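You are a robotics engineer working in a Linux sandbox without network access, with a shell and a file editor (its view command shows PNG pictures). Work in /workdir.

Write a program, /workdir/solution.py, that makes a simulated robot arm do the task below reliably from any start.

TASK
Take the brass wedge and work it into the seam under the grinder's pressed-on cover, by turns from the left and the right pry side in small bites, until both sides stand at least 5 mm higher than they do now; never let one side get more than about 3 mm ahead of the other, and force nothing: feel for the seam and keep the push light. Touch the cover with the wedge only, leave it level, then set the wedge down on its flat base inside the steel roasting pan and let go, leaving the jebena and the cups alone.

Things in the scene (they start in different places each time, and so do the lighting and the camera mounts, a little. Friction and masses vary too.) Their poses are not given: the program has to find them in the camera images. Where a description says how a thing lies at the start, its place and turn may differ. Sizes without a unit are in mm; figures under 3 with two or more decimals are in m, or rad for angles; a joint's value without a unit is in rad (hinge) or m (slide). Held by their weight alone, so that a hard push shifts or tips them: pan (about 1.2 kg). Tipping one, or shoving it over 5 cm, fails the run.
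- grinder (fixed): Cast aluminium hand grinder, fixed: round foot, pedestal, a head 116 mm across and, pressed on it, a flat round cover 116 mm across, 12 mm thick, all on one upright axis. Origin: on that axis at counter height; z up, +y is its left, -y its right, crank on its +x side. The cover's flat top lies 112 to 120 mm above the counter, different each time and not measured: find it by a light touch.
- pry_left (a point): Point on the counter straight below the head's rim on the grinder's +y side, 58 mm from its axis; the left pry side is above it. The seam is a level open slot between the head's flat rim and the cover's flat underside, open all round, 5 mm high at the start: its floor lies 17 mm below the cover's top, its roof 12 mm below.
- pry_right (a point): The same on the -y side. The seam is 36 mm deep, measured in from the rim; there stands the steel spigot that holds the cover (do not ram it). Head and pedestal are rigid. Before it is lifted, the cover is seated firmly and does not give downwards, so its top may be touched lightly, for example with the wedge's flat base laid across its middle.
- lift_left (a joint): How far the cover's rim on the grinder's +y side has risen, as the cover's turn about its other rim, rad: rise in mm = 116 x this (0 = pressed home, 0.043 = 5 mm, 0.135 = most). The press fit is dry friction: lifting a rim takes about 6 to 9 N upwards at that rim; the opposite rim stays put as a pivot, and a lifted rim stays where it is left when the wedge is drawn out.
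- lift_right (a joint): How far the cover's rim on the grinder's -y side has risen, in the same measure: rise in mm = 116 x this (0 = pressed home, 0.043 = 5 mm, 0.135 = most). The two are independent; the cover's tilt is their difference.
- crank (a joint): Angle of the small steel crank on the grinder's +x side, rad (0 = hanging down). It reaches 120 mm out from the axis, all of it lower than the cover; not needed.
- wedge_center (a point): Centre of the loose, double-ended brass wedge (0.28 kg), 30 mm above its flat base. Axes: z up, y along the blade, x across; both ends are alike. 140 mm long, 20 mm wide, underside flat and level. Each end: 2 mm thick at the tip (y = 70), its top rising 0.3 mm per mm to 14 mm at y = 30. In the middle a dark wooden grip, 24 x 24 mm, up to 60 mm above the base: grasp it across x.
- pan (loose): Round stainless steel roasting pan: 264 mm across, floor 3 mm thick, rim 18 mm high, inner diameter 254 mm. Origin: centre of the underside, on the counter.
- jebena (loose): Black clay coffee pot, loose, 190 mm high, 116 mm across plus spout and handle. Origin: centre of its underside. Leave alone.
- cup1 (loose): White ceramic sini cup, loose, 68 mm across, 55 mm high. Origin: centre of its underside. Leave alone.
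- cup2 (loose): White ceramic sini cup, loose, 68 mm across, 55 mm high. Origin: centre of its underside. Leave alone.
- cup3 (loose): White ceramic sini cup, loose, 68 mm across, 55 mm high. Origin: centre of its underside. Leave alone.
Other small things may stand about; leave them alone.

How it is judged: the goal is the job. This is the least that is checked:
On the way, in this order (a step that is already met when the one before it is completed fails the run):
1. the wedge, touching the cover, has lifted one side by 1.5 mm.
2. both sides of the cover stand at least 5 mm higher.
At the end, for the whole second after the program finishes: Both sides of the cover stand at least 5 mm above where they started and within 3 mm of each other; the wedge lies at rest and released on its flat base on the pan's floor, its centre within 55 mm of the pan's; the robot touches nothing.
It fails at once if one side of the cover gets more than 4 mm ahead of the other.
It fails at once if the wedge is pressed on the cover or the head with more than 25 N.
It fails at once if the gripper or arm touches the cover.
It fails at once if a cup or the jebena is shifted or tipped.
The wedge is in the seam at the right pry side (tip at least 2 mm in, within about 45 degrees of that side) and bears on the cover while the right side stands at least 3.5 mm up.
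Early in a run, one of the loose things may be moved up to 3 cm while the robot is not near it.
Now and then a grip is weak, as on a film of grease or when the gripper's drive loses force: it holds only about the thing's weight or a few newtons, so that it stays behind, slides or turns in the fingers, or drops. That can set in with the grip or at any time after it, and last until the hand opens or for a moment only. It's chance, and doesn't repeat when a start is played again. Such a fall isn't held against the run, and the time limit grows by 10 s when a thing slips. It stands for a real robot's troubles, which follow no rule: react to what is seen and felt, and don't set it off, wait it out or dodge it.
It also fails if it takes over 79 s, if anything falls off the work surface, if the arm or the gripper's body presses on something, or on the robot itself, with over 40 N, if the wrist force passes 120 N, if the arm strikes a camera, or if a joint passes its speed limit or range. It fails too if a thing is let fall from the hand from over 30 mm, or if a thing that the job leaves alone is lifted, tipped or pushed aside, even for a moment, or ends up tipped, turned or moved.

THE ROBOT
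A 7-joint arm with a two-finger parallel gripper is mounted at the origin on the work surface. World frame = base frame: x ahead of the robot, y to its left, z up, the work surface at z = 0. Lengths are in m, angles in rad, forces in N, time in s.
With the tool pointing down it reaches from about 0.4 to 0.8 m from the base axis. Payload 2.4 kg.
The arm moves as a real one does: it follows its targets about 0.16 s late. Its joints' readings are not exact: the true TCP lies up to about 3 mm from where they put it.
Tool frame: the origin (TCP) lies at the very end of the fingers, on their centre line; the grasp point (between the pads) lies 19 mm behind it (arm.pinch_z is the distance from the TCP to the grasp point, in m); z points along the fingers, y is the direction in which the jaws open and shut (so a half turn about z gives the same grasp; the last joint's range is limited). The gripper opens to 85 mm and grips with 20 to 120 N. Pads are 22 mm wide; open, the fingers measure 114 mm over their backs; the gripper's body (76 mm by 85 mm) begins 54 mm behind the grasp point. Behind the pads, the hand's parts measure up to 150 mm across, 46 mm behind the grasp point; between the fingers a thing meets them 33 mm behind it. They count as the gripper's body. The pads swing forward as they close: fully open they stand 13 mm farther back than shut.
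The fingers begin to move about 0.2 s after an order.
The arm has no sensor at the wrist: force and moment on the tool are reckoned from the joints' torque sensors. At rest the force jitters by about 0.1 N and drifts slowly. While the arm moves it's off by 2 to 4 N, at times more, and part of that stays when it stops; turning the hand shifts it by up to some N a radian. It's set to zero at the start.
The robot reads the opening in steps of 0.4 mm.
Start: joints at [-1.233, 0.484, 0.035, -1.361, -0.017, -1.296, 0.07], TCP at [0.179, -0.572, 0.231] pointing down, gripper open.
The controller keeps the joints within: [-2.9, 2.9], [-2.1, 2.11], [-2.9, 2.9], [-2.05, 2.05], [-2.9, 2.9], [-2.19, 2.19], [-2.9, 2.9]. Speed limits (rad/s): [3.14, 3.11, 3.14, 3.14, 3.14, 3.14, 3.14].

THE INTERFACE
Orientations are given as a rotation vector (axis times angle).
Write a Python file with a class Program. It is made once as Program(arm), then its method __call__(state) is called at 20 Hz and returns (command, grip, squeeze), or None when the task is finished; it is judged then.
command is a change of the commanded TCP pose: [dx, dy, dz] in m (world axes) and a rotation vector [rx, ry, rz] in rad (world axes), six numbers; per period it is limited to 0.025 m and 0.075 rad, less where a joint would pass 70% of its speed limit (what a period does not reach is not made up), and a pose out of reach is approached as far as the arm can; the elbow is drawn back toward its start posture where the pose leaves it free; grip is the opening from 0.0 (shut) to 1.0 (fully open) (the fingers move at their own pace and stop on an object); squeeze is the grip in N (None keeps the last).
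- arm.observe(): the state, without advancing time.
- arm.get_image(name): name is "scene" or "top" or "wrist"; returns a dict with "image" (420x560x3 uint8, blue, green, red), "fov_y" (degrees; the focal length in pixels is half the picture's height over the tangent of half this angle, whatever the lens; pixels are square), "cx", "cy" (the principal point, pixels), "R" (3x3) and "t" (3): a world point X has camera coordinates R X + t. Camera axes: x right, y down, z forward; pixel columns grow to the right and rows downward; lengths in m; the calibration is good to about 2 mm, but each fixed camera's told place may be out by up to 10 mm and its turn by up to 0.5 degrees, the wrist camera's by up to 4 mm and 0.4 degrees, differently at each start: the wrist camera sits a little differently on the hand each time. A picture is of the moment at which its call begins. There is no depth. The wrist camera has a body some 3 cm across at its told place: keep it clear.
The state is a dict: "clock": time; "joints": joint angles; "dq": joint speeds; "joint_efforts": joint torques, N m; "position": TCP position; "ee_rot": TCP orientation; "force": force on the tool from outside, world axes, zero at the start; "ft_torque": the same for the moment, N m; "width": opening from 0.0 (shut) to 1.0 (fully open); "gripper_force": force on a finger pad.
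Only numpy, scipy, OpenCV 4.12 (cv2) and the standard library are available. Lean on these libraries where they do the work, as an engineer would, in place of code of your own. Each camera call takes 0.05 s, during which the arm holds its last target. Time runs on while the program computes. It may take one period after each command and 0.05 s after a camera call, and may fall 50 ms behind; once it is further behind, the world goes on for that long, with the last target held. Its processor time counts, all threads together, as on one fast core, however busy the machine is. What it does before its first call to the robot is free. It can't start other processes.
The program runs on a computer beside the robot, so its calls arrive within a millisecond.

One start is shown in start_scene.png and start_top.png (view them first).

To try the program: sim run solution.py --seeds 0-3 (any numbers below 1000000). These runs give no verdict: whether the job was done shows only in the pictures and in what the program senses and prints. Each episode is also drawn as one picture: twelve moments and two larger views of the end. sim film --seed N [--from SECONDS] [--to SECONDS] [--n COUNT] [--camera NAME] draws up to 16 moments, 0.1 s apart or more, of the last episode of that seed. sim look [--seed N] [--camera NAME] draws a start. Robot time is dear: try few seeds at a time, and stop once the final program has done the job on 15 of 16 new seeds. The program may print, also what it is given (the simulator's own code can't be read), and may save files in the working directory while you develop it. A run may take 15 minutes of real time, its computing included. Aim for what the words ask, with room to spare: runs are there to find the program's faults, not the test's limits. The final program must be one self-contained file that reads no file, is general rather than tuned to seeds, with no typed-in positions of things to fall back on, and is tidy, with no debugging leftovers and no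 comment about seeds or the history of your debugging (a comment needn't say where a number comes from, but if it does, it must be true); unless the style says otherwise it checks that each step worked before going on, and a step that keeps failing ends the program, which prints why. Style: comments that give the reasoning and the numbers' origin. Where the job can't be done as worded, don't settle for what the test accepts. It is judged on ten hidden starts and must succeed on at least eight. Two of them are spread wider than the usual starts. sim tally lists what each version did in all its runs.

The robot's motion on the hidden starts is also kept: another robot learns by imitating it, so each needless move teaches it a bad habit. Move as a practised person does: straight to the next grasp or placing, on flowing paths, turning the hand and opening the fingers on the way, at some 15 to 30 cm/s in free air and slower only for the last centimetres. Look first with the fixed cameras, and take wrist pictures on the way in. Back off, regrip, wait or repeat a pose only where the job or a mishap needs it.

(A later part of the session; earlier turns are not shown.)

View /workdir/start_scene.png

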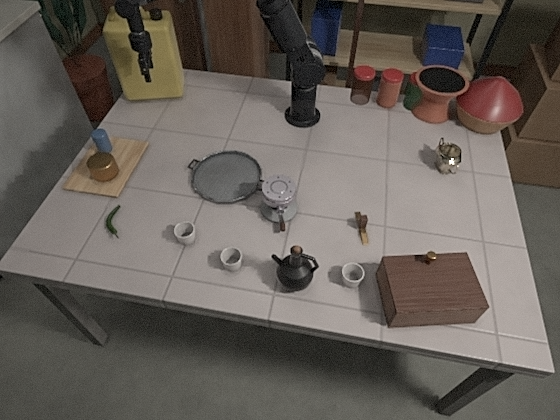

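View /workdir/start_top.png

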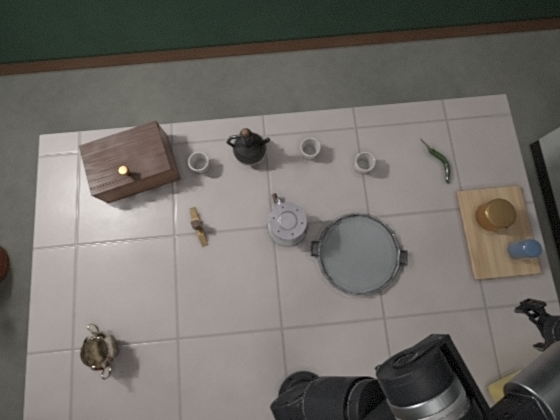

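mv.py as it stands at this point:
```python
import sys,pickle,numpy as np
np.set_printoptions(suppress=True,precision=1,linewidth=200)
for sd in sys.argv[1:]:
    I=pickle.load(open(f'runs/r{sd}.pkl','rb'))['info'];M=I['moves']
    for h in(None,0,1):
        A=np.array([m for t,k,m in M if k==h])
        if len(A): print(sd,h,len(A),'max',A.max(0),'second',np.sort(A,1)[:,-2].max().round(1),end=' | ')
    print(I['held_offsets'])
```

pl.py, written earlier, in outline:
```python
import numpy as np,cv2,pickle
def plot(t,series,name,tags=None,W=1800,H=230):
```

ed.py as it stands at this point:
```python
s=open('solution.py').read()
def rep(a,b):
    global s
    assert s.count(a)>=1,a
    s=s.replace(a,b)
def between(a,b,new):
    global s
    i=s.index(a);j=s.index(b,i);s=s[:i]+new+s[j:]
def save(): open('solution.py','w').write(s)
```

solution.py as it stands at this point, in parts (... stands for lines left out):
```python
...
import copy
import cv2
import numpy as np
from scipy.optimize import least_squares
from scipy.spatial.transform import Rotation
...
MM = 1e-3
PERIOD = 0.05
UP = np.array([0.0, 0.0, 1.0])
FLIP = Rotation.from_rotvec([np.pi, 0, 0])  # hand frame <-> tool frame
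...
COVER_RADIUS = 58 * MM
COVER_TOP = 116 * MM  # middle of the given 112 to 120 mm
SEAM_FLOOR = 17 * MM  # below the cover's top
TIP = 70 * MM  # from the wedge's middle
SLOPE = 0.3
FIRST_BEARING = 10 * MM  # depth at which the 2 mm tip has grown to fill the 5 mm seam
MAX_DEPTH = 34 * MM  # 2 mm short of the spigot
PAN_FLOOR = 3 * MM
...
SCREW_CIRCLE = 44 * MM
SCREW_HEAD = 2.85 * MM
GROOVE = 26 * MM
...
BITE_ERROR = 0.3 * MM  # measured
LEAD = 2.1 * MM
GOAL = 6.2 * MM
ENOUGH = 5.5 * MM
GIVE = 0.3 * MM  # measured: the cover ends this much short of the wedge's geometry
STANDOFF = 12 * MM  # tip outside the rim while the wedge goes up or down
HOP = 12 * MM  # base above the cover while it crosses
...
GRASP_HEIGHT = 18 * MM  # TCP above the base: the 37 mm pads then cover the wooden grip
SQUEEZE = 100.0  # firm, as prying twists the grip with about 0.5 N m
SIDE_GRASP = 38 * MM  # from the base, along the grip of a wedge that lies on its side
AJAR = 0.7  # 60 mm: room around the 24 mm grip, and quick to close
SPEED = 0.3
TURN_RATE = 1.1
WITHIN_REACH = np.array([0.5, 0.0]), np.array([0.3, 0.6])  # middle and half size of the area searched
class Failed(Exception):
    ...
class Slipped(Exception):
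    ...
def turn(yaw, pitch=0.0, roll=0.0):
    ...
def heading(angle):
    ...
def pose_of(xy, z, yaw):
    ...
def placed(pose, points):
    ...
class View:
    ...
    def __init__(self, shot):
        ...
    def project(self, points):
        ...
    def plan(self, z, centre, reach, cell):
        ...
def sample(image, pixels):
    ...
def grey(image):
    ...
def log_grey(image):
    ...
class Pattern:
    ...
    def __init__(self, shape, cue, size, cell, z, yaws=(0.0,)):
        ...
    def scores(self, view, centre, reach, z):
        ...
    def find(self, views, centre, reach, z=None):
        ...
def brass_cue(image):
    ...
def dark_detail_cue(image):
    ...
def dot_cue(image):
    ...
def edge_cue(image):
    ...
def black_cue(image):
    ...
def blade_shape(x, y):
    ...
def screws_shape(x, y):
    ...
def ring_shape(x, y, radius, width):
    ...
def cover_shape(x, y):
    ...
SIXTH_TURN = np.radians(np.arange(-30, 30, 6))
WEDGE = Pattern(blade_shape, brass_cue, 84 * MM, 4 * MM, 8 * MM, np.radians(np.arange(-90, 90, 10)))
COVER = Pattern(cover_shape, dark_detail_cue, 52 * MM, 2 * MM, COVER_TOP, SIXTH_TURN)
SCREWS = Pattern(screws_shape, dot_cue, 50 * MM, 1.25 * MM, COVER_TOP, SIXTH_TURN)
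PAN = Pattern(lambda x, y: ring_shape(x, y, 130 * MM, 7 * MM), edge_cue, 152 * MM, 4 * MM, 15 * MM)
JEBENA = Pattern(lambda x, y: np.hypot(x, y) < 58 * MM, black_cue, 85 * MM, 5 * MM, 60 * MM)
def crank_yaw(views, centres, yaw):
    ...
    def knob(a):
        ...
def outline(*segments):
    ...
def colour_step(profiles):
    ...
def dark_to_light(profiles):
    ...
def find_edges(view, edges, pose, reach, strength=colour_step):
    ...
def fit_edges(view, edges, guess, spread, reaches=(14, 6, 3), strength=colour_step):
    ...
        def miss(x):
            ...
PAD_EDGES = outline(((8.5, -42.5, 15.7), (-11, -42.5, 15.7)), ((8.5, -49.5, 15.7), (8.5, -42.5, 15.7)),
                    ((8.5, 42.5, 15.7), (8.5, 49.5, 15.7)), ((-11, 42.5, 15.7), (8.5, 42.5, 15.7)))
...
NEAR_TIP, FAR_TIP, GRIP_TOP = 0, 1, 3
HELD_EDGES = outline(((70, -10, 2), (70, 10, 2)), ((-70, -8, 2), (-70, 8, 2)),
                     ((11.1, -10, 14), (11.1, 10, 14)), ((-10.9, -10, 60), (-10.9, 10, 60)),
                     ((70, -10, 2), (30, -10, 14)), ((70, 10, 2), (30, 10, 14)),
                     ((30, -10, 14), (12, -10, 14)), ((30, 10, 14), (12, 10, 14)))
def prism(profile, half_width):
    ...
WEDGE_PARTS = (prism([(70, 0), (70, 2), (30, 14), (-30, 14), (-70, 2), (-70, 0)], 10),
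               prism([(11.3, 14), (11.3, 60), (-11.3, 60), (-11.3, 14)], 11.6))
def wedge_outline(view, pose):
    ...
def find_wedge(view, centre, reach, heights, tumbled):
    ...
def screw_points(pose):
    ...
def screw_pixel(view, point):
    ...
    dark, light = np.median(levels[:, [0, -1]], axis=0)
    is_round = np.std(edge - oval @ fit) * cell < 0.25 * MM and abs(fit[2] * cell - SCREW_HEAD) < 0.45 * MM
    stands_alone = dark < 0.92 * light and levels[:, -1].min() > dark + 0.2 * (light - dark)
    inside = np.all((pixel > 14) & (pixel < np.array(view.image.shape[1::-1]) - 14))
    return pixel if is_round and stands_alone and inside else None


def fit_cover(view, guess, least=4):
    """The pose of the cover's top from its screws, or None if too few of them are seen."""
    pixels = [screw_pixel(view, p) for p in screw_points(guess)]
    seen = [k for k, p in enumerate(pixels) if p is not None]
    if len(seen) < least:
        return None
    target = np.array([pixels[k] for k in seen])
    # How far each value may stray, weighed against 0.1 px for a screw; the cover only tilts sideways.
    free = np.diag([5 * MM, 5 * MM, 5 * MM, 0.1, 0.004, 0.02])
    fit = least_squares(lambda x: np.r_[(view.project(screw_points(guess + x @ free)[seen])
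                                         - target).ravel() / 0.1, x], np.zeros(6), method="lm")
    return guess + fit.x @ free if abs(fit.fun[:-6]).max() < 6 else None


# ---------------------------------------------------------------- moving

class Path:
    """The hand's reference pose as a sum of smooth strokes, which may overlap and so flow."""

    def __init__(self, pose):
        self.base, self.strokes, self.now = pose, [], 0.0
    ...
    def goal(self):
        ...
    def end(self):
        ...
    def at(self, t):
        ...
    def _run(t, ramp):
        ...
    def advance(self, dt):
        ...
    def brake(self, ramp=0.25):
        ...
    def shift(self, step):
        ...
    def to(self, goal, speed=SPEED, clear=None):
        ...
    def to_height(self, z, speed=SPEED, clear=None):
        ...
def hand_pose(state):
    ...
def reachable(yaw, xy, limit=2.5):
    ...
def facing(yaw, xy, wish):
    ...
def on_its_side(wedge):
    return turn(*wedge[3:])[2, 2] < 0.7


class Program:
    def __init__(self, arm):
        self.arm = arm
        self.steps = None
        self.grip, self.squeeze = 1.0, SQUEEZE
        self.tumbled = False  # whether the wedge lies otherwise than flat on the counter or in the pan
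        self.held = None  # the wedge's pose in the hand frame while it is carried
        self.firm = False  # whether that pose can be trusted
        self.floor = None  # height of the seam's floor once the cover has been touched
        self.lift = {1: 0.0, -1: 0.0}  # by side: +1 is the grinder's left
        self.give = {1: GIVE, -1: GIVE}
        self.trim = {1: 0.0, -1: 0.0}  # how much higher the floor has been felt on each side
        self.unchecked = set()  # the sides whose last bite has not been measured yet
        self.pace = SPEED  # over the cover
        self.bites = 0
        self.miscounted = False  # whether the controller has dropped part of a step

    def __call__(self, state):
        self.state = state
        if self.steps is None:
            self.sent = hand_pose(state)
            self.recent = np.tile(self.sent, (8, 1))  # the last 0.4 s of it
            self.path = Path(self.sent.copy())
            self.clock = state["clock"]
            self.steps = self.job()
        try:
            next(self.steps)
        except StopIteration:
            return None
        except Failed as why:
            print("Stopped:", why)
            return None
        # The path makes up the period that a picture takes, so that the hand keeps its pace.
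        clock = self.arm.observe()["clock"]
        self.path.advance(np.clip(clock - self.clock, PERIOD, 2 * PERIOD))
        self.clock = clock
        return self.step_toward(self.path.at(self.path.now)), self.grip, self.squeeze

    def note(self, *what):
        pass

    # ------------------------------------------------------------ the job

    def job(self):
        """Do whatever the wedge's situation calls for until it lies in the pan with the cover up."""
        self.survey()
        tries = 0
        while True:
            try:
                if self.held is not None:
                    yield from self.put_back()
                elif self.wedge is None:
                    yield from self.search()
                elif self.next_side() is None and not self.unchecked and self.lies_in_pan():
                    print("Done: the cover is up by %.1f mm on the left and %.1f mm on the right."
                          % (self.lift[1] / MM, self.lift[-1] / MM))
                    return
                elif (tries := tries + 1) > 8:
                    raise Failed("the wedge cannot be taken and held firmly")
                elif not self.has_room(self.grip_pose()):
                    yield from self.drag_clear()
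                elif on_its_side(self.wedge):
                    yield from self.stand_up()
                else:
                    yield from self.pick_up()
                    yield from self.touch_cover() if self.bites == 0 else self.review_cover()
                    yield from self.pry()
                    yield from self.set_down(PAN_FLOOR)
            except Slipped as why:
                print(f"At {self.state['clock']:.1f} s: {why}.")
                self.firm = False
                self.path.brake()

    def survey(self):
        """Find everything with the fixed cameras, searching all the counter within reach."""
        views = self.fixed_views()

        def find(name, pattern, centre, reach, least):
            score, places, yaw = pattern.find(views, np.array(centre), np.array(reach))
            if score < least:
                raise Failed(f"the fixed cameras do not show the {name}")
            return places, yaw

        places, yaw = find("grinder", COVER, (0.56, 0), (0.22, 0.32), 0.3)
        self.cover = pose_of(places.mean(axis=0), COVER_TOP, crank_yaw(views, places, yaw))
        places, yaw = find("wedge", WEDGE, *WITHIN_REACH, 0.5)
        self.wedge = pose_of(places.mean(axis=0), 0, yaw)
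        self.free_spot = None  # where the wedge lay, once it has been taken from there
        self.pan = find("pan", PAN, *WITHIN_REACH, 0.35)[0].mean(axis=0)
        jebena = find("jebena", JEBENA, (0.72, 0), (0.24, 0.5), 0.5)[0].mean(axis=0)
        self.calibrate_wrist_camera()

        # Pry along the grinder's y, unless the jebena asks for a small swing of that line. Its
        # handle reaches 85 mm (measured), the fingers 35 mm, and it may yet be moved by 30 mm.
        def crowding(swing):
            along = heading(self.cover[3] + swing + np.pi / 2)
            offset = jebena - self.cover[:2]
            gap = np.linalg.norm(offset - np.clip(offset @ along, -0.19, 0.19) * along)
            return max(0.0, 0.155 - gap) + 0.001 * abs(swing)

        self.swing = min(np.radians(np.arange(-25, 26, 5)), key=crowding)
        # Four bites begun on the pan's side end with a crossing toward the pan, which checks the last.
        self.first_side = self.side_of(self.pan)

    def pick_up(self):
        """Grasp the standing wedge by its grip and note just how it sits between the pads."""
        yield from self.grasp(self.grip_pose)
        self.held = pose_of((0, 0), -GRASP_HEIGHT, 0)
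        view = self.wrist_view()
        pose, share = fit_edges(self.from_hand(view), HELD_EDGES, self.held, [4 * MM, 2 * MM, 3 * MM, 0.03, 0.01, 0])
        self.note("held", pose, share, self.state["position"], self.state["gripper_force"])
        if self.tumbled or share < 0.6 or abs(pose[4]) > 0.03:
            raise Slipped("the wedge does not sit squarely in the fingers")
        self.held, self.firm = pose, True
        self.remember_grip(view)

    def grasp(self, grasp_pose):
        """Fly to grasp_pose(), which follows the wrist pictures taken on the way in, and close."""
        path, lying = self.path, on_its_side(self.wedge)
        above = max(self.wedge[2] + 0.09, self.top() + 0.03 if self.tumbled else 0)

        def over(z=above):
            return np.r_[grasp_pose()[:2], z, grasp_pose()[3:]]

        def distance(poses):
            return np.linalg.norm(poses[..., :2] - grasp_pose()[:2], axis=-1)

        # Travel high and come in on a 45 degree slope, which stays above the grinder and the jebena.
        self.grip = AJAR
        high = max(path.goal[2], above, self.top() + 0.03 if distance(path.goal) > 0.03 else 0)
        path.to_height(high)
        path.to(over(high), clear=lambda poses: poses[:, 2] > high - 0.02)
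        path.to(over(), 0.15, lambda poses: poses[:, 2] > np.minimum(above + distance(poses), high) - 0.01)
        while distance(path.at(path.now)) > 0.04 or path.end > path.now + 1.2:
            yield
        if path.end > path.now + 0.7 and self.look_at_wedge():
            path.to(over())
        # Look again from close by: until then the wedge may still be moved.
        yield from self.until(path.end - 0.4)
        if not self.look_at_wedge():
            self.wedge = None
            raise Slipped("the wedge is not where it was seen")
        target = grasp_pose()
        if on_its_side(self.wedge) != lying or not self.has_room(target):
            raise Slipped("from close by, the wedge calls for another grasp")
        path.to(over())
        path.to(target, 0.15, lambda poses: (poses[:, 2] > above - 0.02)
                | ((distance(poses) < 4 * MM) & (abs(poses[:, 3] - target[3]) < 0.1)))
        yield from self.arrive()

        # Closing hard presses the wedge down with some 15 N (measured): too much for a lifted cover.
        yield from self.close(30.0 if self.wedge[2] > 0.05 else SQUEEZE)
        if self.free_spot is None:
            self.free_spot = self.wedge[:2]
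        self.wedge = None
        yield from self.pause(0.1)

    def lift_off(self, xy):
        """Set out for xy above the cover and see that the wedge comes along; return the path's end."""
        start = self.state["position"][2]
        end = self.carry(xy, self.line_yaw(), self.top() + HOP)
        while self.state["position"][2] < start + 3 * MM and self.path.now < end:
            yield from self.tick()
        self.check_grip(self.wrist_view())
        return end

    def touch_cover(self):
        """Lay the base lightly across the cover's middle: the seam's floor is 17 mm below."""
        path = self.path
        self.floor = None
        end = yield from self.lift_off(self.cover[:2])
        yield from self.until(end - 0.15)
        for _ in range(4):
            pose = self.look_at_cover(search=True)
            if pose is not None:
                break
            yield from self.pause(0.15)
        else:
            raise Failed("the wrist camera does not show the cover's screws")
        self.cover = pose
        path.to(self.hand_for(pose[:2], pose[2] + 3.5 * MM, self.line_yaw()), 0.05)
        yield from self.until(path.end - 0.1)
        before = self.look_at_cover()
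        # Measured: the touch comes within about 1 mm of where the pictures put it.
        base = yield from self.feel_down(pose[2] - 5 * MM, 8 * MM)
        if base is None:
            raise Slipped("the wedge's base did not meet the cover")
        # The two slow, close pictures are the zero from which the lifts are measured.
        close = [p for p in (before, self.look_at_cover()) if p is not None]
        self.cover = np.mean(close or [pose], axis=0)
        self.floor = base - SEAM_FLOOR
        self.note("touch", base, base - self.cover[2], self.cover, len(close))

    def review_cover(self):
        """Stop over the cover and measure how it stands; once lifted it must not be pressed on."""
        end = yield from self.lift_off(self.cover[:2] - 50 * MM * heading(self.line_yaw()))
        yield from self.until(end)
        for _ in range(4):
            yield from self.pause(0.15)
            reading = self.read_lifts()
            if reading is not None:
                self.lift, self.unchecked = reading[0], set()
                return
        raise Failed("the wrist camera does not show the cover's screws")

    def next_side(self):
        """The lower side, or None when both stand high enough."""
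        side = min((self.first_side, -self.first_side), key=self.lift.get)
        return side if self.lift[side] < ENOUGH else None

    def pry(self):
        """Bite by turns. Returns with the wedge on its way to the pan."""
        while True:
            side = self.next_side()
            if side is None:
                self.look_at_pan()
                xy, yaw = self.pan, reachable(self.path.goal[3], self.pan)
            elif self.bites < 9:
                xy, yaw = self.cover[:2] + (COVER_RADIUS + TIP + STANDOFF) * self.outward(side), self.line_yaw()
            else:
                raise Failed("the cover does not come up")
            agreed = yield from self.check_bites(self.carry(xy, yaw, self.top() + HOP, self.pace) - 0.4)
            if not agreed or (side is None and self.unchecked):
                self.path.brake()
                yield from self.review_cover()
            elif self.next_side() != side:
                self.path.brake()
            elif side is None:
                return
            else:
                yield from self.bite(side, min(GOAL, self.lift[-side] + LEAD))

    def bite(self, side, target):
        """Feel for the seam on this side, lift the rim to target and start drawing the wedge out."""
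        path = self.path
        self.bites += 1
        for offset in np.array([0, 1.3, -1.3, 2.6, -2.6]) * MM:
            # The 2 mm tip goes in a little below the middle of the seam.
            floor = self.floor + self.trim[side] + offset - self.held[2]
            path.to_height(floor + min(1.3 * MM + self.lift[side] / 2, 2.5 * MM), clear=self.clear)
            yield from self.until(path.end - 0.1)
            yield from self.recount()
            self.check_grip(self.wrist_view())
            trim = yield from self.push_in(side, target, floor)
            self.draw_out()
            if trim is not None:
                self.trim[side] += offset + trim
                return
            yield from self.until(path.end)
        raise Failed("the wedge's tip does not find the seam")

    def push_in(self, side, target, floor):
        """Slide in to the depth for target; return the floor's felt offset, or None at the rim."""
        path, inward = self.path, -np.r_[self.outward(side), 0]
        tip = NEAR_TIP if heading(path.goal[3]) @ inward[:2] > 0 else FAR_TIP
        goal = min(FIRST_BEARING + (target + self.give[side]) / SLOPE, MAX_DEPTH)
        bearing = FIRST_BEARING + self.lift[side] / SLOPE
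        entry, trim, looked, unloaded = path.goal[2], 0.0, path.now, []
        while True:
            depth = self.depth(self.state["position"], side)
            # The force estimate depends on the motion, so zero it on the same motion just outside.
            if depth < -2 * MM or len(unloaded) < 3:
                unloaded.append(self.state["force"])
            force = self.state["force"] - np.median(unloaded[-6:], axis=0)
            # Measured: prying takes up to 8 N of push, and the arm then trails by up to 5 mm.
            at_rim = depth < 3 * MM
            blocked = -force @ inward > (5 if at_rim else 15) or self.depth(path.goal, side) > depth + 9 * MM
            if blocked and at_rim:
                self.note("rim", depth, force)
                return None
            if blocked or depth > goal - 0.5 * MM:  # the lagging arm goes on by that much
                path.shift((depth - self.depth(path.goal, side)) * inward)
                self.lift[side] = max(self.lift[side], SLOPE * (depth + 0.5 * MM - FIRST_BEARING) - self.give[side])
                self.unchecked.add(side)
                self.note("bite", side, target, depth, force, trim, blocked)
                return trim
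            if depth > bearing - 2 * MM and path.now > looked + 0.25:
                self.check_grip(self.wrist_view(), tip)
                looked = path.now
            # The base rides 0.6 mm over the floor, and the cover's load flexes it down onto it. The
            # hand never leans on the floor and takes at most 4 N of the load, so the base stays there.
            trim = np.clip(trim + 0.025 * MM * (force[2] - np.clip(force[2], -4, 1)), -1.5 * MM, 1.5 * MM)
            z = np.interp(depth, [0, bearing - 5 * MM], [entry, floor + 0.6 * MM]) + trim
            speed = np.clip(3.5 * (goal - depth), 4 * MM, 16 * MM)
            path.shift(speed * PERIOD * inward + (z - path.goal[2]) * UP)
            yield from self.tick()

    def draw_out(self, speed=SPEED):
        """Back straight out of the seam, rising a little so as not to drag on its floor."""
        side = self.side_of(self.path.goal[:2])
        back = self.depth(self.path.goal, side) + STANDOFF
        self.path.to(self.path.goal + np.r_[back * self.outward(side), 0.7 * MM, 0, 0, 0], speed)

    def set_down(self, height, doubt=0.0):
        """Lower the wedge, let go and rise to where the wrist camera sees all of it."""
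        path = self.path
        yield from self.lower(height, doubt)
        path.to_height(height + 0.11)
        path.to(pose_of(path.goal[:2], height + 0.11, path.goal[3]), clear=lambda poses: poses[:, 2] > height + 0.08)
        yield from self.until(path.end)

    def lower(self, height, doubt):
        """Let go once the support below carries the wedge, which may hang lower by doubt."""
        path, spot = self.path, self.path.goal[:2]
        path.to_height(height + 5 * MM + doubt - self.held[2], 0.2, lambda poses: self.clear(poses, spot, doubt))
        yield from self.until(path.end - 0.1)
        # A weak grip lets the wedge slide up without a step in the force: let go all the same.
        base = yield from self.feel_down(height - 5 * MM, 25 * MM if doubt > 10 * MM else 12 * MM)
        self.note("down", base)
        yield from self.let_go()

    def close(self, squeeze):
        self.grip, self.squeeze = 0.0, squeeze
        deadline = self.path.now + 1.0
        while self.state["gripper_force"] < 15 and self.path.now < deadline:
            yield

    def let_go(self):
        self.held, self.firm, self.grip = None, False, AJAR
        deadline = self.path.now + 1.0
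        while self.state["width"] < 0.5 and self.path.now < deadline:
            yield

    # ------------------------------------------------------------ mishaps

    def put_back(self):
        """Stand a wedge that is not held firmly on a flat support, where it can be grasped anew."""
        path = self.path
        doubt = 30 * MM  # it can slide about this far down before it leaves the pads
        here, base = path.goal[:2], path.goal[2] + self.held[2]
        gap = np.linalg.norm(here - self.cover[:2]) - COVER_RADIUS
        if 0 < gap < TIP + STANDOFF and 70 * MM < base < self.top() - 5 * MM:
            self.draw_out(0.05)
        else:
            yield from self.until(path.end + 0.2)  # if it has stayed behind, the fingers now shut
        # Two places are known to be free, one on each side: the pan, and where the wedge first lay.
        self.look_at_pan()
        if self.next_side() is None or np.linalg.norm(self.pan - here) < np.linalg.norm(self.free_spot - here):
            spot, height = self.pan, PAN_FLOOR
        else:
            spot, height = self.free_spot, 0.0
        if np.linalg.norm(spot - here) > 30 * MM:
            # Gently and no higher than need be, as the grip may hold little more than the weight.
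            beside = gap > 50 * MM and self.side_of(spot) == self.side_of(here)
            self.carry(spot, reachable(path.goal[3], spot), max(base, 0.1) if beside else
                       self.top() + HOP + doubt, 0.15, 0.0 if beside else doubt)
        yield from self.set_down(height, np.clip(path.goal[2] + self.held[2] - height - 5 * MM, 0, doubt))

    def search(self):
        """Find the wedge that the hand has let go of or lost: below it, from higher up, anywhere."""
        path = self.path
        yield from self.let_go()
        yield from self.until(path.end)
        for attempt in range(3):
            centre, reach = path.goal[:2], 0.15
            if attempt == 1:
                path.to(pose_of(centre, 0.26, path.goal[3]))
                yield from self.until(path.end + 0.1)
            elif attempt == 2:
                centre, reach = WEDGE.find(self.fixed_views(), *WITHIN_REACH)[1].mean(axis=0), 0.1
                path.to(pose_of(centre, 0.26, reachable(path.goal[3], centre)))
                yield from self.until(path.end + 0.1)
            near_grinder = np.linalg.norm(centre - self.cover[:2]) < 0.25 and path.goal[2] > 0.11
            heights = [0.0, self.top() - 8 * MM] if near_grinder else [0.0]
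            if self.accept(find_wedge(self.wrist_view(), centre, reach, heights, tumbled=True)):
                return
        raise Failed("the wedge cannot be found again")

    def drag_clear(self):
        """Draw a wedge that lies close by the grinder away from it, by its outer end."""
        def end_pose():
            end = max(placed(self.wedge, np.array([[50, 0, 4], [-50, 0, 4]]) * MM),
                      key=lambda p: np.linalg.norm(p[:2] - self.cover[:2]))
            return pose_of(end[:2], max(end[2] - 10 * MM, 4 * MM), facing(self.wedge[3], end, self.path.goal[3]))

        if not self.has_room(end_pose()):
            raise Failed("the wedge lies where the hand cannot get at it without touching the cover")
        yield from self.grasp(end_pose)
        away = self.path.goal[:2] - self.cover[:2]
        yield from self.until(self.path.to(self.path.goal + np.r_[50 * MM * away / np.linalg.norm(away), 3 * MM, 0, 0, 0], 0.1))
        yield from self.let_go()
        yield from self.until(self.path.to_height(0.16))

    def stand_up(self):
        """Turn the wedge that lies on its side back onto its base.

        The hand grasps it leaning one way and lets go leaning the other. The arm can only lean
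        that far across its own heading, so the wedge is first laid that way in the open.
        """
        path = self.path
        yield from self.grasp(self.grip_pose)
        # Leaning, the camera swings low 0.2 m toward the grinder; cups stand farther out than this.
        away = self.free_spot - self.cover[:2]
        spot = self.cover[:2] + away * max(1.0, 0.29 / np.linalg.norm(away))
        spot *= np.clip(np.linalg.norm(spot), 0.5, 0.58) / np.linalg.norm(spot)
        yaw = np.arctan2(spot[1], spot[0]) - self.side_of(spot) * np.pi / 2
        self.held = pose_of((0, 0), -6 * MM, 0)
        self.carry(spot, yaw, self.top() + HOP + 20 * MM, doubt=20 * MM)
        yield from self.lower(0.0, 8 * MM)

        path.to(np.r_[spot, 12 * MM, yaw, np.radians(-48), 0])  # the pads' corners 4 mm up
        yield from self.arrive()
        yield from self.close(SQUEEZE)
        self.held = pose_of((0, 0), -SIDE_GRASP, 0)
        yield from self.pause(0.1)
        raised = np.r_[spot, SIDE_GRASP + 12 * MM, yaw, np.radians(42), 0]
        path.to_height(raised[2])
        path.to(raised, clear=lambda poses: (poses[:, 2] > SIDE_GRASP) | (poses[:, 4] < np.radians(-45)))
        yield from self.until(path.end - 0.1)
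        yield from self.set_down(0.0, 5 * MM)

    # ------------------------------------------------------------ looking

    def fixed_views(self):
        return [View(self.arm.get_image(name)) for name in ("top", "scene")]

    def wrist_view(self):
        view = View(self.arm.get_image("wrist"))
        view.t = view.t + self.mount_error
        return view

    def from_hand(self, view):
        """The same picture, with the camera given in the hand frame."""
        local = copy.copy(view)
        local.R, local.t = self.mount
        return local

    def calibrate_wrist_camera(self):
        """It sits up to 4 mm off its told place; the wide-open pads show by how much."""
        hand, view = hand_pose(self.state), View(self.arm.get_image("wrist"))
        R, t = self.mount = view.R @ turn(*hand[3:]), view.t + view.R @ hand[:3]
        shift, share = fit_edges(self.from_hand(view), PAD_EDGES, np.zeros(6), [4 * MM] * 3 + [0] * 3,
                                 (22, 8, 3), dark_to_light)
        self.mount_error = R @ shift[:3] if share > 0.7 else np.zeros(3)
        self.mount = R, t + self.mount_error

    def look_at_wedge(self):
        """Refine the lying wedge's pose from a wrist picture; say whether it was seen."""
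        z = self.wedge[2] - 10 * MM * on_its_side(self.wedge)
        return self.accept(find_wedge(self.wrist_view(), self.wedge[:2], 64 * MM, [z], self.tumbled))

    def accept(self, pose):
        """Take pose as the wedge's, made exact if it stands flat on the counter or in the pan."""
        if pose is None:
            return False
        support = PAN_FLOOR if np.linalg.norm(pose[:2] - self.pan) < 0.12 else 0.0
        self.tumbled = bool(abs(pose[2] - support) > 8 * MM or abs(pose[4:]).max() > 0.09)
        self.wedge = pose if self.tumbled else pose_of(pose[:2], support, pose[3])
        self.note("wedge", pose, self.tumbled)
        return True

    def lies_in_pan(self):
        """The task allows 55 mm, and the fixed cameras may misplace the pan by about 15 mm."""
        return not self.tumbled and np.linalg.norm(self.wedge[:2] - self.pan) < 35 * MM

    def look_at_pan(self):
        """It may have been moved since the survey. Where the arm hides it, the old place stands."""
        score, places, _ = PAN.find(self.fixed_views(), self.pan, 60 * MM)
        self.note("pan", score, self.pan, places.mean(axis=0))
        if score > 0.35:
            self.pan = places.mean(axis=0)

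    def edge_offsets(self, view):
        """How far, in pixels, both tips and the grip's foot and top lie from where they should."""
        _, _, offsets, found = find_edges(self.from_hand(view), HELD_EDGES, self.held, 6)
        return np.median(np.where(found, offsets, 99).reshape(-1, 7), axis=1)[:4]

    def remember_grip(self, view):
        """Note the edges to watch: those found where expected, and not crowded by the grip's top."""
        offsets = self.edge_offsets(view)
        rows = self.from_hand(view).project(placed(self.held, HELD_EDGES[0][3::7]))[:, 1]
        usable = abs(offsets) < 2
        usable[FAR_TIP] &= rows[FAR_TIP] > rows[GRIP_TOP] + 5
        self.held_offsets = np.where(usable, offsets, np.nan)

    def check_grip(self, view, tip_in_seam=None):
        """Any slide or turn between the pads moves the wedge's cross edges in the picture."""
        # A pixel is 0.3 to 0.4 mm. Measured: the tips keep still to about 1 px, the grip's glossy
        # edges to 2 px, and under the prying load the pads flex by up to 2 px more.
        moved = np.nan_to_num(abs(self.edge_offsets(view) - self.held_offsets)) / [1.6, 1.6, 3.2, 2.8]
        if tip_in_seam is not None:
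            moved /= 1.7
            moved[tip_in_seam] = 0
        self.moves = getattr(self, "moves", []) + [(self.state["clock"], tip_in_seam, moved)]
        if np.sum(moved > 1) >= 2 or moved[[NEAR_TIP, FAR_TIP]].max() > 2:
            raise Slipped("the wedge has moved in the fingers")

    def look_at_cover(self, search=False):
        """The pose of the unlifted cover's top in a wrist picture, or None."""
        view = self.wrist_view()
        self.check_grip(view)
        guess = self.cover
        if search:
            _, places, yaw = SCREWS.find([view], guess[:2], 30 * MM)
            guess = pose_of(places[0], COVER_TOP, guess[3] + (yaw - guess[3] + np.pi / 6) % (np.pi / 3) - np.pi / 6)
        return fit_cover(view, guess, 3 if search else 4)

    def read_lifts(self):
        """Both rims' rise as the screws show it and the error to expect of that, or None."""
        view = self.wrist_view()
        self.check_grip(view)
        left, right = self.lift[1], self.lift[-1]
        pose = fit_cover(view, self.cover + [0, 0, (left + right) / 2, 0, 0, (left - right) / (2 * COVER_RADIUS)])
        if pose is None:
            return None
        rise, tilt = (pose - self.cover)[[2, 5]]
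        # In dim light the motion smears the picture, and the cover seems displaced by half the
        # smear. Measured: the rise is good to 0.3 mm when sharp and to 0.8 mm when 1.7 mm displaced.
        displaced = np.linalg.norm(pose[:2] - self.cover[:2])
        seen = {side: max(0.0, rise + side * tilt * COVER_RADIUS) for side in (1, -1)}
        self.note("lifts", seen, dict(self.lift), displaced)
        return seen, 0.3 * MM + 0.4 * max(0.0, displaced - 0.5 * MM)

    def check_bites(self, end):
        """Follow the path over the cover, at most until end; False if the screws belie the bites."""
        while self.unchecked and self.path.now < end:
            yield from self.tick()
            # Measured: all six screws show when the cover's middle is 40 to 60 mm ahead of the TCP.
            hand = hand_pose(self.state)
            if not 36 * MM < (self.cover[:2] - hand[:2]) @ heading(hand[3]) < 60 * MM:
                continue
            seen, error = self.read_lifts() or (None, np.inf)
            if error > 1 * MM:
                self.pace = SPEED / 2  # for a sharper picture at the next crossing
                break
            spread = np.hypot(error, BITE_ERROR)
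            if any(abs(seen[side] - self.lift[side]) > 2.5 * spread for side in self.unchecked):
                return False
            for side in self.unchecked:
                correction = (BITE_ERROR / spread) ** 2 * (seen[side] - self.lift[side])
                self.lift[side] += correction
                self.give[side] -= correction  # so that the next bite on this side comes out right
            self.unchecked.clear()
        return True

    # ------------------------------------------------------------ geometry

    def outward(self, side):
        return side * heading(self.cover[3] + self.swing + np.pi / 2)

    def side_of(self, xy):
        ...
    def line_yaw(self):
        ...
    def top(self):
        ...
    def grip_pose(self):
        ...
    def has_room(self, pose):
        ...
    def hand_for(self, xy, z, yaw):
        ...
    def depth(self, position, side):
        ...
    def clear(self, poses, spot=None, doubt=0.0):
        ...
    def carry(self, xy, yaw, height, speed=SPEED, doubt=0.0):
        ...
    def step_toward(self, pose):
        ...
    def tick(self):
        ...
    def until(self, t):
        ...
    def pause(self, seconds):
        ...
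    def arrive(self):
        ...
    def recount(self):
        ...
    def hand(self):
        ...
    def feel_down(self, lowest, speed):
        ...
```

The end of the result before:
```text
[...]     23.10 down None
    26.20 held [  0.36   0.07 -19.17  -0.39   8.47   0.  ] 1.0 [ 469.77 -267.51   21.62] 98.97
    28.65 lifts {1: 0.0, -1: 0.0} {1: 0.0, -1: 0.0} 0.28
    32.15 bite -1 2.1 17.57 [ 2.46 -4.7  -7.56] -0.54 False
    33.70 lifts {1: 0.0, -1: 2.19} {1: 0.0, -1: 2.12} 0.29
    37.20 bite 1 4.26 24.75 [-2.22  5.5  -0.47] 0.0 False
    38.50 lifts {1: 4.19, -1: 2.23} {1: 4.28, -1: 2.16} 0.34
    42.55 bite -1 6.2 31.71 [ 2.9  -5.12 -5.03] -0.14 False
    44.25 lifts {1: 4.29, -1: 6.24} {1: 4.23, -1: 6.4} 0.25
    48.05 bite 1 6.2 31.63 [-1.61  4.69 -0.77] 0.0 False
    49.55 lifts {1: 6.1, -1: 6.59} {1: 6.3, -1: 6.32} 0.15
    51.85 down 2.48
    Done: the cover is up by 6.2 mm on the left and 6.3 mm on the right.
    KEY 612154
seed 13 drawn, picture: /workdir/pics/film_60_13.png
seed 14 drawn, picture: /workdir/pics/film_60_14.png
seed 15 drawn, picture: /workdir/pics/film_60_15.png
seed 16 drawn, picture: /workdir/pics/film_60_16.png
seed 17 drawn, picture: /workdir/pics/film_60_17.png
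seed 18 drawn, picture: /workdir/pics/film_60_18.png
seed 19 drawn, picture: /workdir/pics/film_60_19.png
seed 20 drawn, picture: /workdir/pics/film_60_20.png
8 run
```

```bash
cd /workdir; python3 mv.py 13 14 15 16 17 18 19 20; python3 - <<'E'
from pl import *
np.set_printoptions(suppress=True,precision=1,linewidth=200)
d=pickle.load(open('runs/r20.pkl','rb'))
for t,h,m in d['info']['moves']:
    if t<13: print(round(t,2),h,m)
o=[c['image'] for c in d['pics'] if c['name']=='wrist' and 8.5<c['st']['clock']<13]
for l in d['log']:
    if 11.3<l['clock']<13.3: print(round(l['clock'],2),l['position']*1e3,l['force'],round(l['gripper_force']),round(l['width']*85,1))
sheet(o,'m.png')
E
sim film --seed 20 --from 9.5 --to 17.5 --n 16 --camera top
```

View /workdir/m.png

View /workdir/pics/film_60_20.png

```text
13 None 12 max [0.1 1.1 0.1 0.3] second 0.2 | 13 0 9 max [0.  0.3 0.1 0.2] second 0.2 | 13 1 9 max [0.2 0.  0.2 0.5] second 0.2 | [ 0.   0.  -0.1  0. ]
14 None 12 max [0.2 0.3 0.1 0.3] second 0.2 | 14 0 9 max [0.  0.2 0.  0.1] second 0.1 | 14 1 9 max [0.3 0.  0.1 0.2] second 0.2 | [ 0. -0. -0.  0.]
15 None 14 max [0.4 0.1 0.1 0. ] second 0.1 | 15 0 9 max [0.  0.3 0.  0. ] second 0.0 | 15 1 9 max [0.3 0.  0.2 0.4] second 0.2 | [-0.  -0.1  0.1 -0.1]
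16 None 12 max [0.2 0.4 0.2 0.2] second 0.2 | 16 0 9 max [0.  0.1 0.1 0.1] second 0.1 | 16 1 9 max [0.4 0.  0.1 0.9] second 0.3 | [-0.  -0.   0.1  0. ]
17 None 12 max [0.4 0.4 0.  0.1] second 0.4 | 17 0 10 max [0.  0.2 0.  0.1] second 0.0 | 17 1 10 max [0.4 0.  0.1 1.3] second 0.3 | [-0.  -0.   0.2 -0. ]
18 None 12 max [0.3 0.1 0.1 0.4] second 0.3 | 18 0 8 max [0.  0.2 0.1 0.1] second 0.1 | 18 1 9 max [0.3 0.  0.1 0.3] second 0.1 | [-0. -0.  0. -0.]
19 None 14 max [0.2 0.1 0.1 0.2] second 0.1 | 19 0 9 max [0.  0.2 0.2 0.1] second 0.2 | 19 1 10 max [0.  0.  0.  0.9] second 0.0 | [ 0. -0.  0. -0.]
20 None 15 max [0.4 0.2 0.  0.2] second 0.2 | 20 0 8 max [0.  0.1 0.  0. ] second 0.0 | 20 1 11 max [2.3 0.  0.  1.1] second 0.9 | [-0.  -0.   0.1 -0. ]
5.9 None [0.1 0.  0.  0.1]
7.5 None [0.1 0.1 0.  0.2]
8.1 None [0.1 0.1 0.  0.1]
8.85 None [0.  0.2 0.  0.1]
10.25 None [0.  0.  0.  0.2]
11.75 1 [0.2 0.  0.  0.2]
12.0 1 [0.5 0.  0.  0.1]
12.25 1 [2.3 0.  0.  0.9]
11.35 [659.  -22.4 115.1] [-1.1 -0.1 -2. ] 55 23.1
11.4 [658.7 -21.7 115. ] [-1.1 -0.3 -2.1] 55 23.1
11.45 [658.3 -21.  114.9] [-1.2 -0.1 -2.3] 55 23.1
11.5 [658.  -20.2 114.8] [-0.9 -0.2 -2.5] 55 23.1
11.55 [657.6 -19.5 114.7] [-0.9 -0.2 -2.3] 55 23.1
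11.6 [657.3 -18.8 114.6] [-0.9  0.2 -2.4] 55 23.1
11.65 [656.9 -18.1 114.5] [-0.9  0.4 -2.5] 55 23.1
11.7 [656.5 -17.4 114.4] [-0.4  0.  -2.5] 55 23.1
11.75 [656.2 -16.8 114.3] [-0.5  0.2 -2.6] 55 23.1
11.85 [655.5 -15.4 114.3] [-0.7 -0.3 -2.7] 55 23.1
11.9 [655.4 -15.1 114.4] [-0.3 -1.1 -2.2] 55 23.1
11.95 [655.3 -14.8 114.5] [-0.2 -1.5 -2. ] 55 23.1
12.0 [655.1 -14.6 114.6] [ 0.3 -2.2 -1.6] 55 23.1
12.1 [654.7 -13.9 114.9] [ 0.9 -3.9 -0.6] 55 23.1
12.15 [654.5 -13.6 115. ] [ 1.2 -4.6 -0.5] 55 23.1
12.2 [654.3 -13.1 115.1] [ 1.1 -4.8 -0.3] 55 23.1
12.25 [654.  -12.4 115. ] [ 1.4 -5.  -0.1] 55 23.1
12.45 [652.8 -10.  114.9] [ 0.6 -4.9 -0.2] 55 23.1
12.5 [652.8  -9.9 114.9] [ 0.6 -5.  -0.1] 55 23.1
12.55 [652.8  -9.9 114.9] [ 0.4 -5.4  0.1] 55 23.1
12.6 [652.9  -9.8 114.9] [ 0.3 -4.3 -0.2] 55 23.1
12.65 [652.9  -9.8 114.9] [-1.1 -1.4 -2.6] 55 23.1
12.7 [653.2 -10.1 114.7] [-2.2  0.2 -3. ] 55 23.1
12.75 [654.1 -11.2 114.6] [-2.4  0.6 -2.4] 55 23.1
12.8 [655.5 -13.2 114.7] [-1.8  1.  -2.5] 55 23.1
12.85 [656.9 -16.  114.7] [-1.6  0.6 -3.1] 55 23.1
12.9 [658.1 -19.  114.8] [-1.5  0.3 -3. ] 55 23.1
12.95 [659.2 -21.9 114.8] [-1.2  1.  -3. ] 55 23.1
13.0 [660.3 -24.6 114.7] [-1.8  0.8 -3.3] 55 23.1
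13.05 [661.4 -27.1 114.8] [-1.5  1.2 -3.1] 55 23.1
13.1 [662.5 -29.5 114.8] [-2.   1.  -2.7] 55 23.1
13.15 [663.5 -31.7 114.9] [-1.8  0.8 -3. ] 55 23.1
13.2 [664.1 -33.5 115. ] [-1.2  0.9 -3. ] 55 23.1
13.25 [664.3 -35.  115.2] [-1.3  1.1 -2.7] 55 23.1
picture: /workdir/pics/part_4_20.png
```

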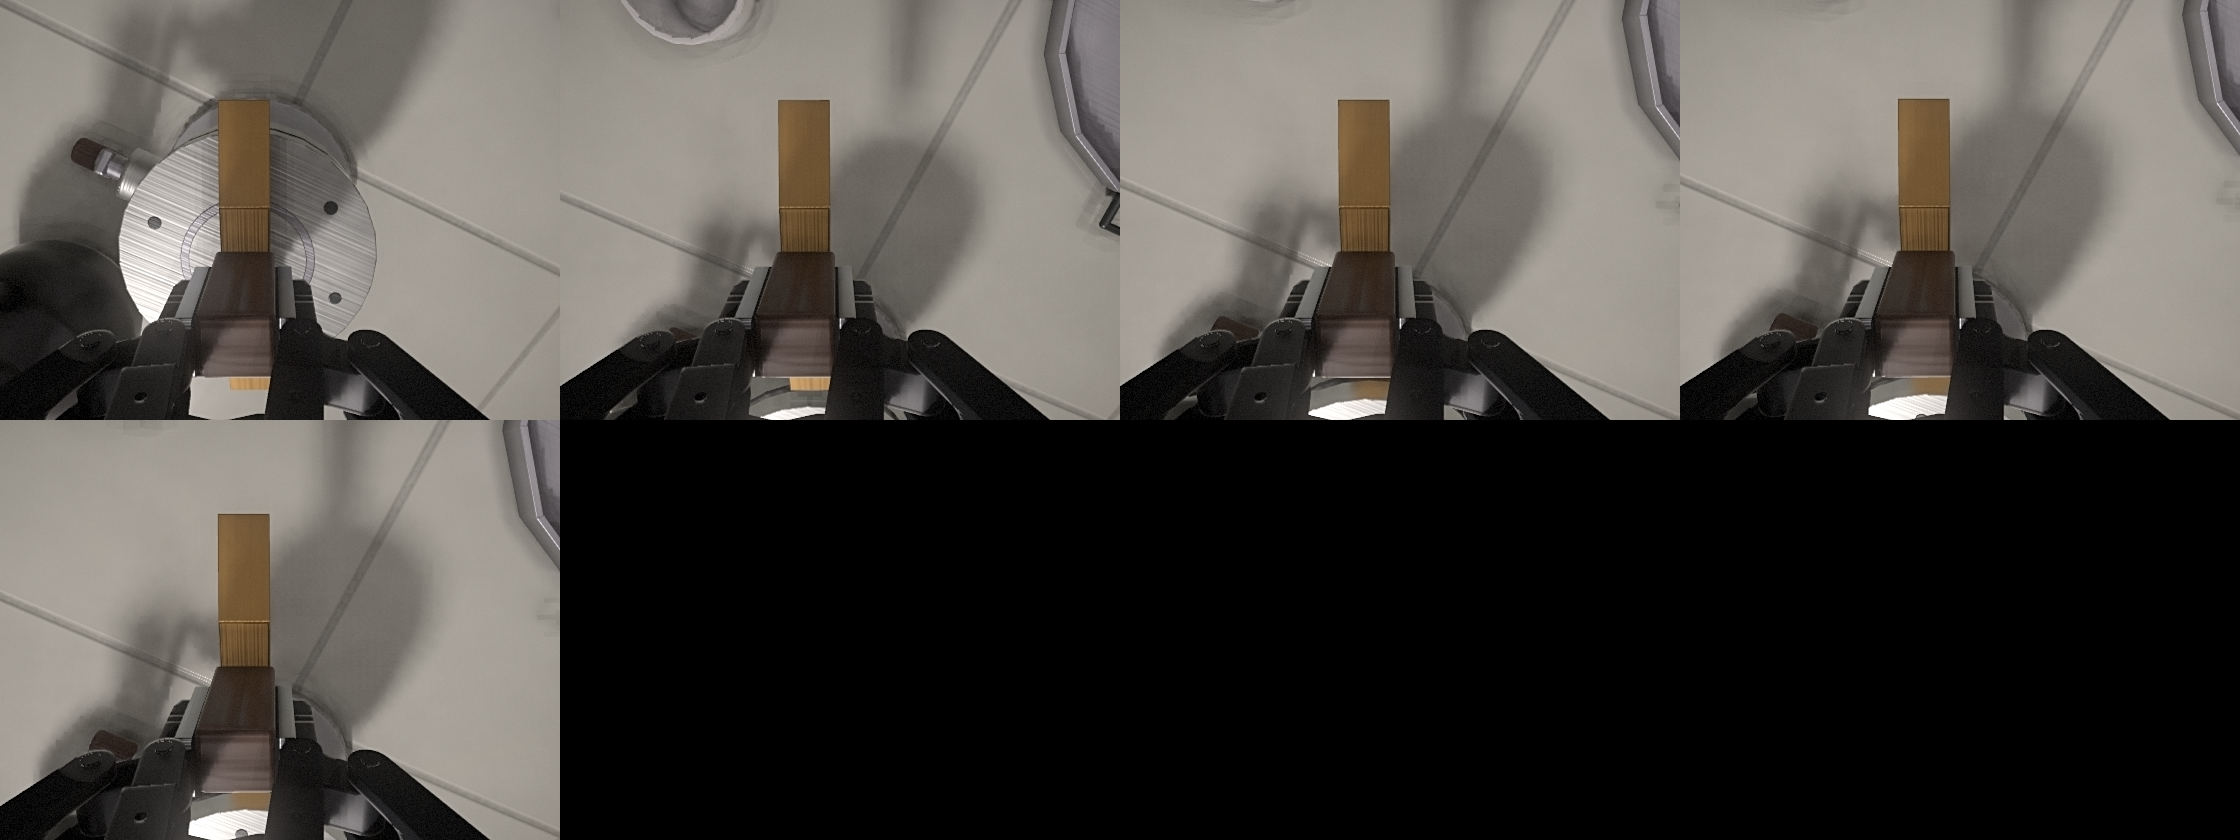

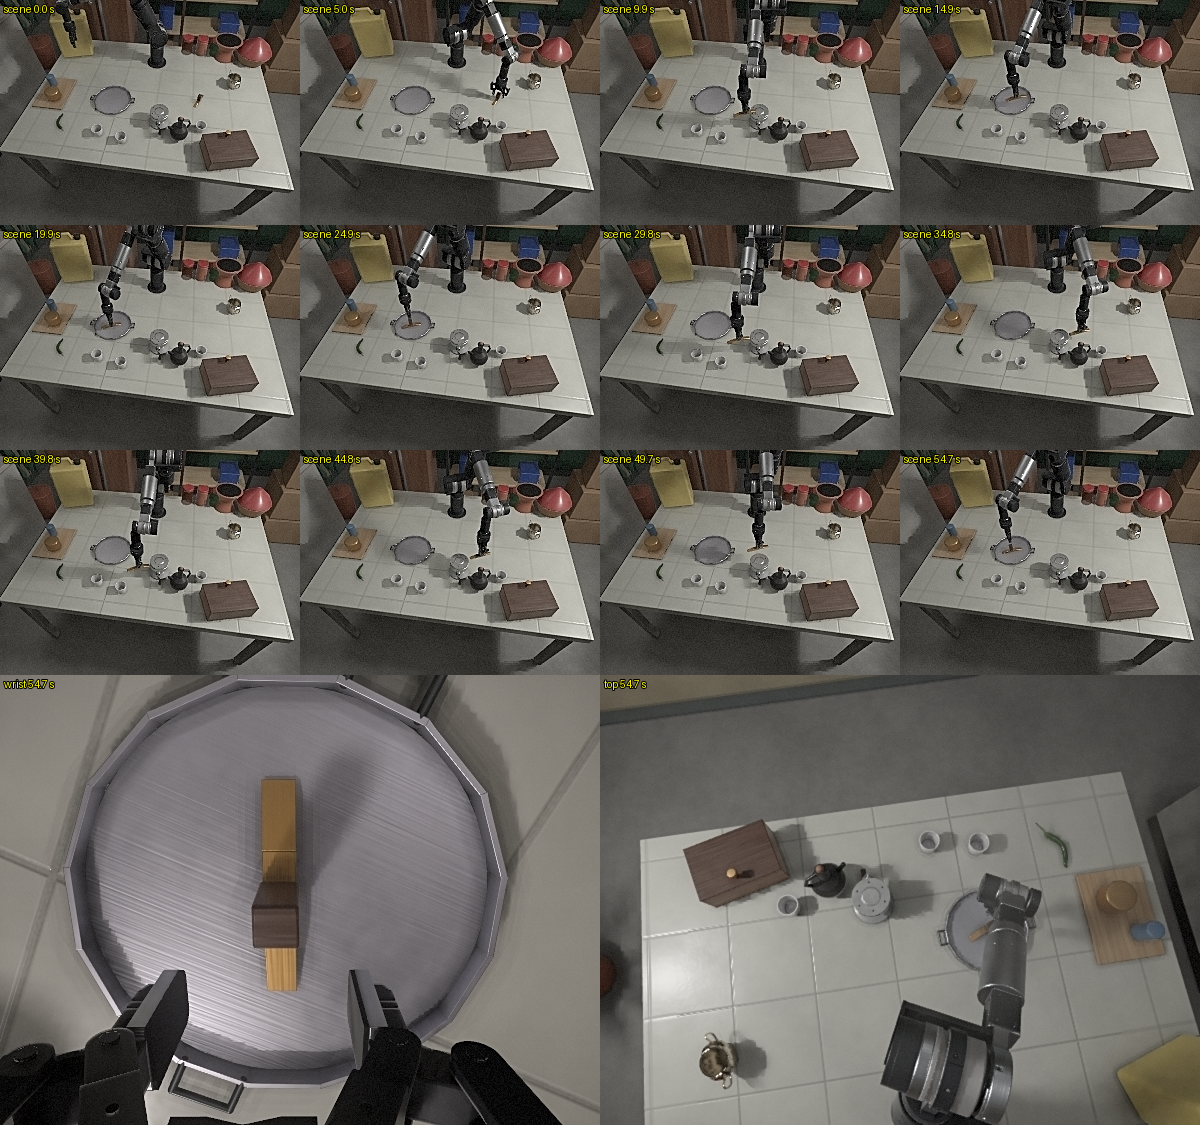

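```bash
cd /workdir; python3 - <<'E'
from ed import *
between("def fit_cover","# ---------------------------------------------------------------- moving",'''def fit_cover(view, guess):
    """The pose of the cover's top from three or more screws, and its covariance per px^2; or None."""
    pixels = [screw_pixel(view, p) for p in screw_points(guess)]
    seen = [k for k, p in enumerate(pixels) if p is not None]
    if len(seen) < 3:
        return None
    target = np.array([pixels[k] for k in seen])
    # How far each value may stray, weighed against 0.1 px for a screw; the cover only tilts sideways.
    free = np.diag([5 * MM, 5 * MM, 5 * MM, 0.1, 0.004, 0.02])
    fit = least_squares(lambda x: np.r_[(view.project(screw_points(guess + x @ free)[seen])
                                         - target).ravel() / 0.1, x], np.zeros(6), method="lm")
    if abs(fit.fun[:-6]).max() > 8:
        return None
    return guess + fit.x @ free, free @ np.linalg.inv(fit.jac.T @ fit.jac) @ free / 0.1 ** 2


''')
rep("        return fit_cover(view, guess, 3 if search else 4)\n","        fit = fit_cover(view, guess)\n        return fit and fit[0]\n")
between("    def read_lifts","    # ------------------------------------------------------------ geometry",'''    def read_lifts(self, tip_in_seam=None):
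        """By side, the rim's rise as the screws show it and the error to expect; empty if unseen."""
        view = self.wrist_view()
        self.check_grip(view, tip_in_seam)
        left, right = self.lift[1], self.lift[-1]
        fit = fit_cover(view, self.cover + [0, 0, (left + right) / 2, 0, 0, (left - right) / (2 * COVER_RADIUS)])
        if fit is None:
            return {}
        change, covariance = fit[0] - self.cover, fit[1]
        # In dim light the motion smears the screws, and the cover seems displaced by half the
        # smear. The zero, taken from elsewhere, adds an error of its own.
        pixel_error = 0.15 + 0.4 * max(0.0, np.linalg.norm(change[:2]) / MM - 0.6)
        rims = {side: np.array([0, 0, 1, 0, 0, side * COVER_RADIUS]) for side in (1, -1)}
        out = {side: (max(0.0, rim @ change), np.hypot(pixel_error * np.sqrt(rim @ covariance @ rim), 0.3 * MM))
                for side, rim in rims.items()}
        self.note("lifts", {k: v[0] for k, v in out.items()}, {k: v[1] for k, v in out.items()}, dict(self.lift), np.linalg.norm(change[:2]))
        return out

    def confirm_bites(self, tip_in_seam=None):
        """Weigh a reading of the screws against the unchecked bites' depths."""
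        for side, (seen, error) in self.read_lifts(tip_in_seam).items():
            if side in self.unchecked:
                surprise, spread = seen - self.lift[side], np.hypot(error, BITE_ERROR)
                if abs(surprise) > 2.5 * spread:
                    self.in_doubt = True
                    continue
                correction = (BITE_ERROR / spread) ** 2 * surprise
                self.lift[side] += correction
                self.give[side] -= correction  # so that the next bite on this side comes out right
                if error < 0.8 * MM:
                    self.unchecked.remove(side)

    def confirm_in_passing(self, end):
        """Follow the path, at most until end, and read the screws if it leads over the cover."""
        while self.unchecked and self.path.now < end:
            yield from self.tick()
            # Measured: all six screws show when the cover's middle is 40 to 60 mm ahead of the TCP.
            hand = self.hand()
            if 36 * MM < (self.cover[:2] - hand[:2]) @ heading(hand[3]) < 60 * MM:
                self.confirm_bites()
                return

''')
rep('''            if reading is not None:
                self.lift, self.unchecked = reading[0], set()
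''','''            if reading:
                self.lift = {side: seen for side, (seen, _) in reading.items()}
                self.unchecked, self.in_doubt = set(), False
''')
rep("        self.pace = SPEED  # over the cover\n","        self.in_doubt = False  # whether something seen or felt belies the lifts\n        self.first_side = 1\n")
rep('''        # Four bites begun on the pan's side end with a crossing toward the pan, which checks the last.
        self.first_side = self.side_of(self.pan)
''','')
rep('''        self.floor = base - SEAM_FLOOR
''','''        self.floor = base - SEAM_FLOOR
        # Four bites begun with the far tip end with the camera over the cover, to check the result.
        self.first_side = 1 if heading(path.goal[3]) @ self.outward(1) > 0 else -1
''')
between("    def pry(self):","    def bite(",'''    def pry(self):
        """Bite by turns. Returns with the wedge on its way to the pan."""
        path = self.path
        while True:
            side, height = self.next_side(), self.top() + HOP
            if side is None:
                self.look_at_pan()
                xy, yaw = self.pan, reachable(path.goal[3], self.pan)
                beside = self.depth(path.goal, self.side_of(self.pan)) < 0
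                height = path.goal[2] + self.held[2] if beside else height
            elif self.bites < 9:
                xy, yaw = self.cover[:2] + (COVER_RADIUS + TIP + STANDOFF) * self.outward(side), self.line_yaw()
            else:
                raise Failed("the cover does not come up")
            if not self.in_doubt and not (side is None and self.unchecked and beside):
                yield from self.confirm_in_passing(self.carry(xy, yaw, height) - 0.4)
            if self.in_doubt or (side is None and self.unchecked):
                yield from self.review_cover()
            elif self.next_side() != side:
                continue
            elif side is None:
                return
            else:
                yield from self.bite(side, min(GOAL, self.lift[-side] + LEAD))

''')
save()
E
grep -n "def bite" -A62 solution.py
```

```text
712:    def bite(self, side, target):
713-        """Feel for the seam on this side, lift the rim to target and start drawing the wedge out."""
714-        path = self.path
715-        self.bites += 1
716-        for offset in np.array([0, 1.3, -1.3, 2.6, -2.6]) * MM:
717-            # The 2 mm tip goes in a little below the middle of the seam.
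718-            floor = self.floor + self.trim[side] + offset - self.held[2]
719-            path.to_height(floor + min(1.3 * MM + self.lift[side] / 2, 2.5 * MM), clear=self.clear)
720-            yield from self.until(path.end - 0.1)
721-            yield from self.recount()
722-            self.check_grip(self.wrist_view())
723-            trim = yield from self.push_in(side, target, floor)
724-            self.draw_out()
725-            if trim is not None:
726-                self.trim[side] += offset + trim
727-                return
728-            yield from self.until(path.end)
729-        raise Failed("the wedge's tip does not find the seam")
730-
731-    def push_in(self, side, target, floor):
732-        """Slide in to the depth for target; return the floor's felt offset, or None at the rim."""
733-        path, inward = self.path, -np.r_[self.outward(side), 0]
734-        tip = NEAR_TIP if heading(path.goal[3]) @ inward[:2] > 0 else FAR_TIP
735-        goal = min(FIRST_BEARING + (target + self.give[side]) / SLOPE, MAX_DEPTH)
736-        bearing = FIRST_BEARING + self.lift[side] / SLOPE
737-        entry, trim, looked, unloaded = path.goal[2], 0.0, path.now, []
738-        while True:
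739-            depth = self.depth(self.state["position"], side)
740-            # The force estimate depends on the motion, so zero it on the same motion just outside.
741-            if depth < -2 * MM or len(unloaded) < 3:
742-                unloaded.append(self.state["force"])
743-            force = self.state["force"] - np.median(unloaded[-6:], axis=0)
744-            # Measured: prying takes up to 8 N of push, and the arm then trails by up to 5 mm.
745-            at_rim = depth < 3 * MM
746-            blocked = -force @ inward > (5 if at_rim else 15) or self.depth(path.goal, side) > depth + 9 * MM
747-            if blocked and at_rim:
748-                self.note("rim", depth, force)
749-                return None
750-            if blocked or depth > goal - 0.5 * MM:  # the lagging arm goes on by that much
751-                path.shift((depth - self.depth(path.goal, side)) * inward)
752-                self.lift[side] = max(self.lift[side], SLOPE * (depth + 0.5 * MM - FIRST_BEARING) - self.give[side])
753-                self.unchecked.add(side)
754-                self.note("bite", side, target, depth, force, trim, blocked)
755-                return trim
756-            if depth > bearing - 2 * MM and path.now > looked + 0.25:
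757-                self.check_grip(self.wrist_view(), tip)
758-                looked = path.now
759-            # The base rides 0.6 mm over the floor, and the cover's load flexes it down onto it. The
760-            # hand never leans on the floor and takes at most 4 N of the load, so the base stays there.
761-            trim = np.clip(trim + 0.025 * MM * (force[2] - np.clip(force[2], -4, 1)), -1.5 * MM, 1.5 * MM)
762-            z = np.interp(depth, [0, bearing - 5 * MM], [entry, floor + 0.6 * MM]) + trim
763-            speed = np.clip(3.5 * (goal - depth), 4 * MM, 16 * MM)
764-            path.shift(speed * PERIOD * inward + (z - path.goal[2]) * UP)
765-            yield from self.tick()
766-
767-    def draw_out(self, speed=SPEED):
768-        """Back straight out of the seam, rising a little so as not to drag on its floor."""
769-        side = self.side_of(self.path.goal[:2])
770-        back = self.depth(self.path.goal, side) + STANDOFF
771-        self.path.to(self.path.goal + np.r_[back * self.outward(side), 0.7 * MM, 0, 0, 0], speed)
772-
773-    def set_down(self, height, doubt=0.0):
774-        """Lower the wedge, let go and rise to where the wrist camera sees all of it."""
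```

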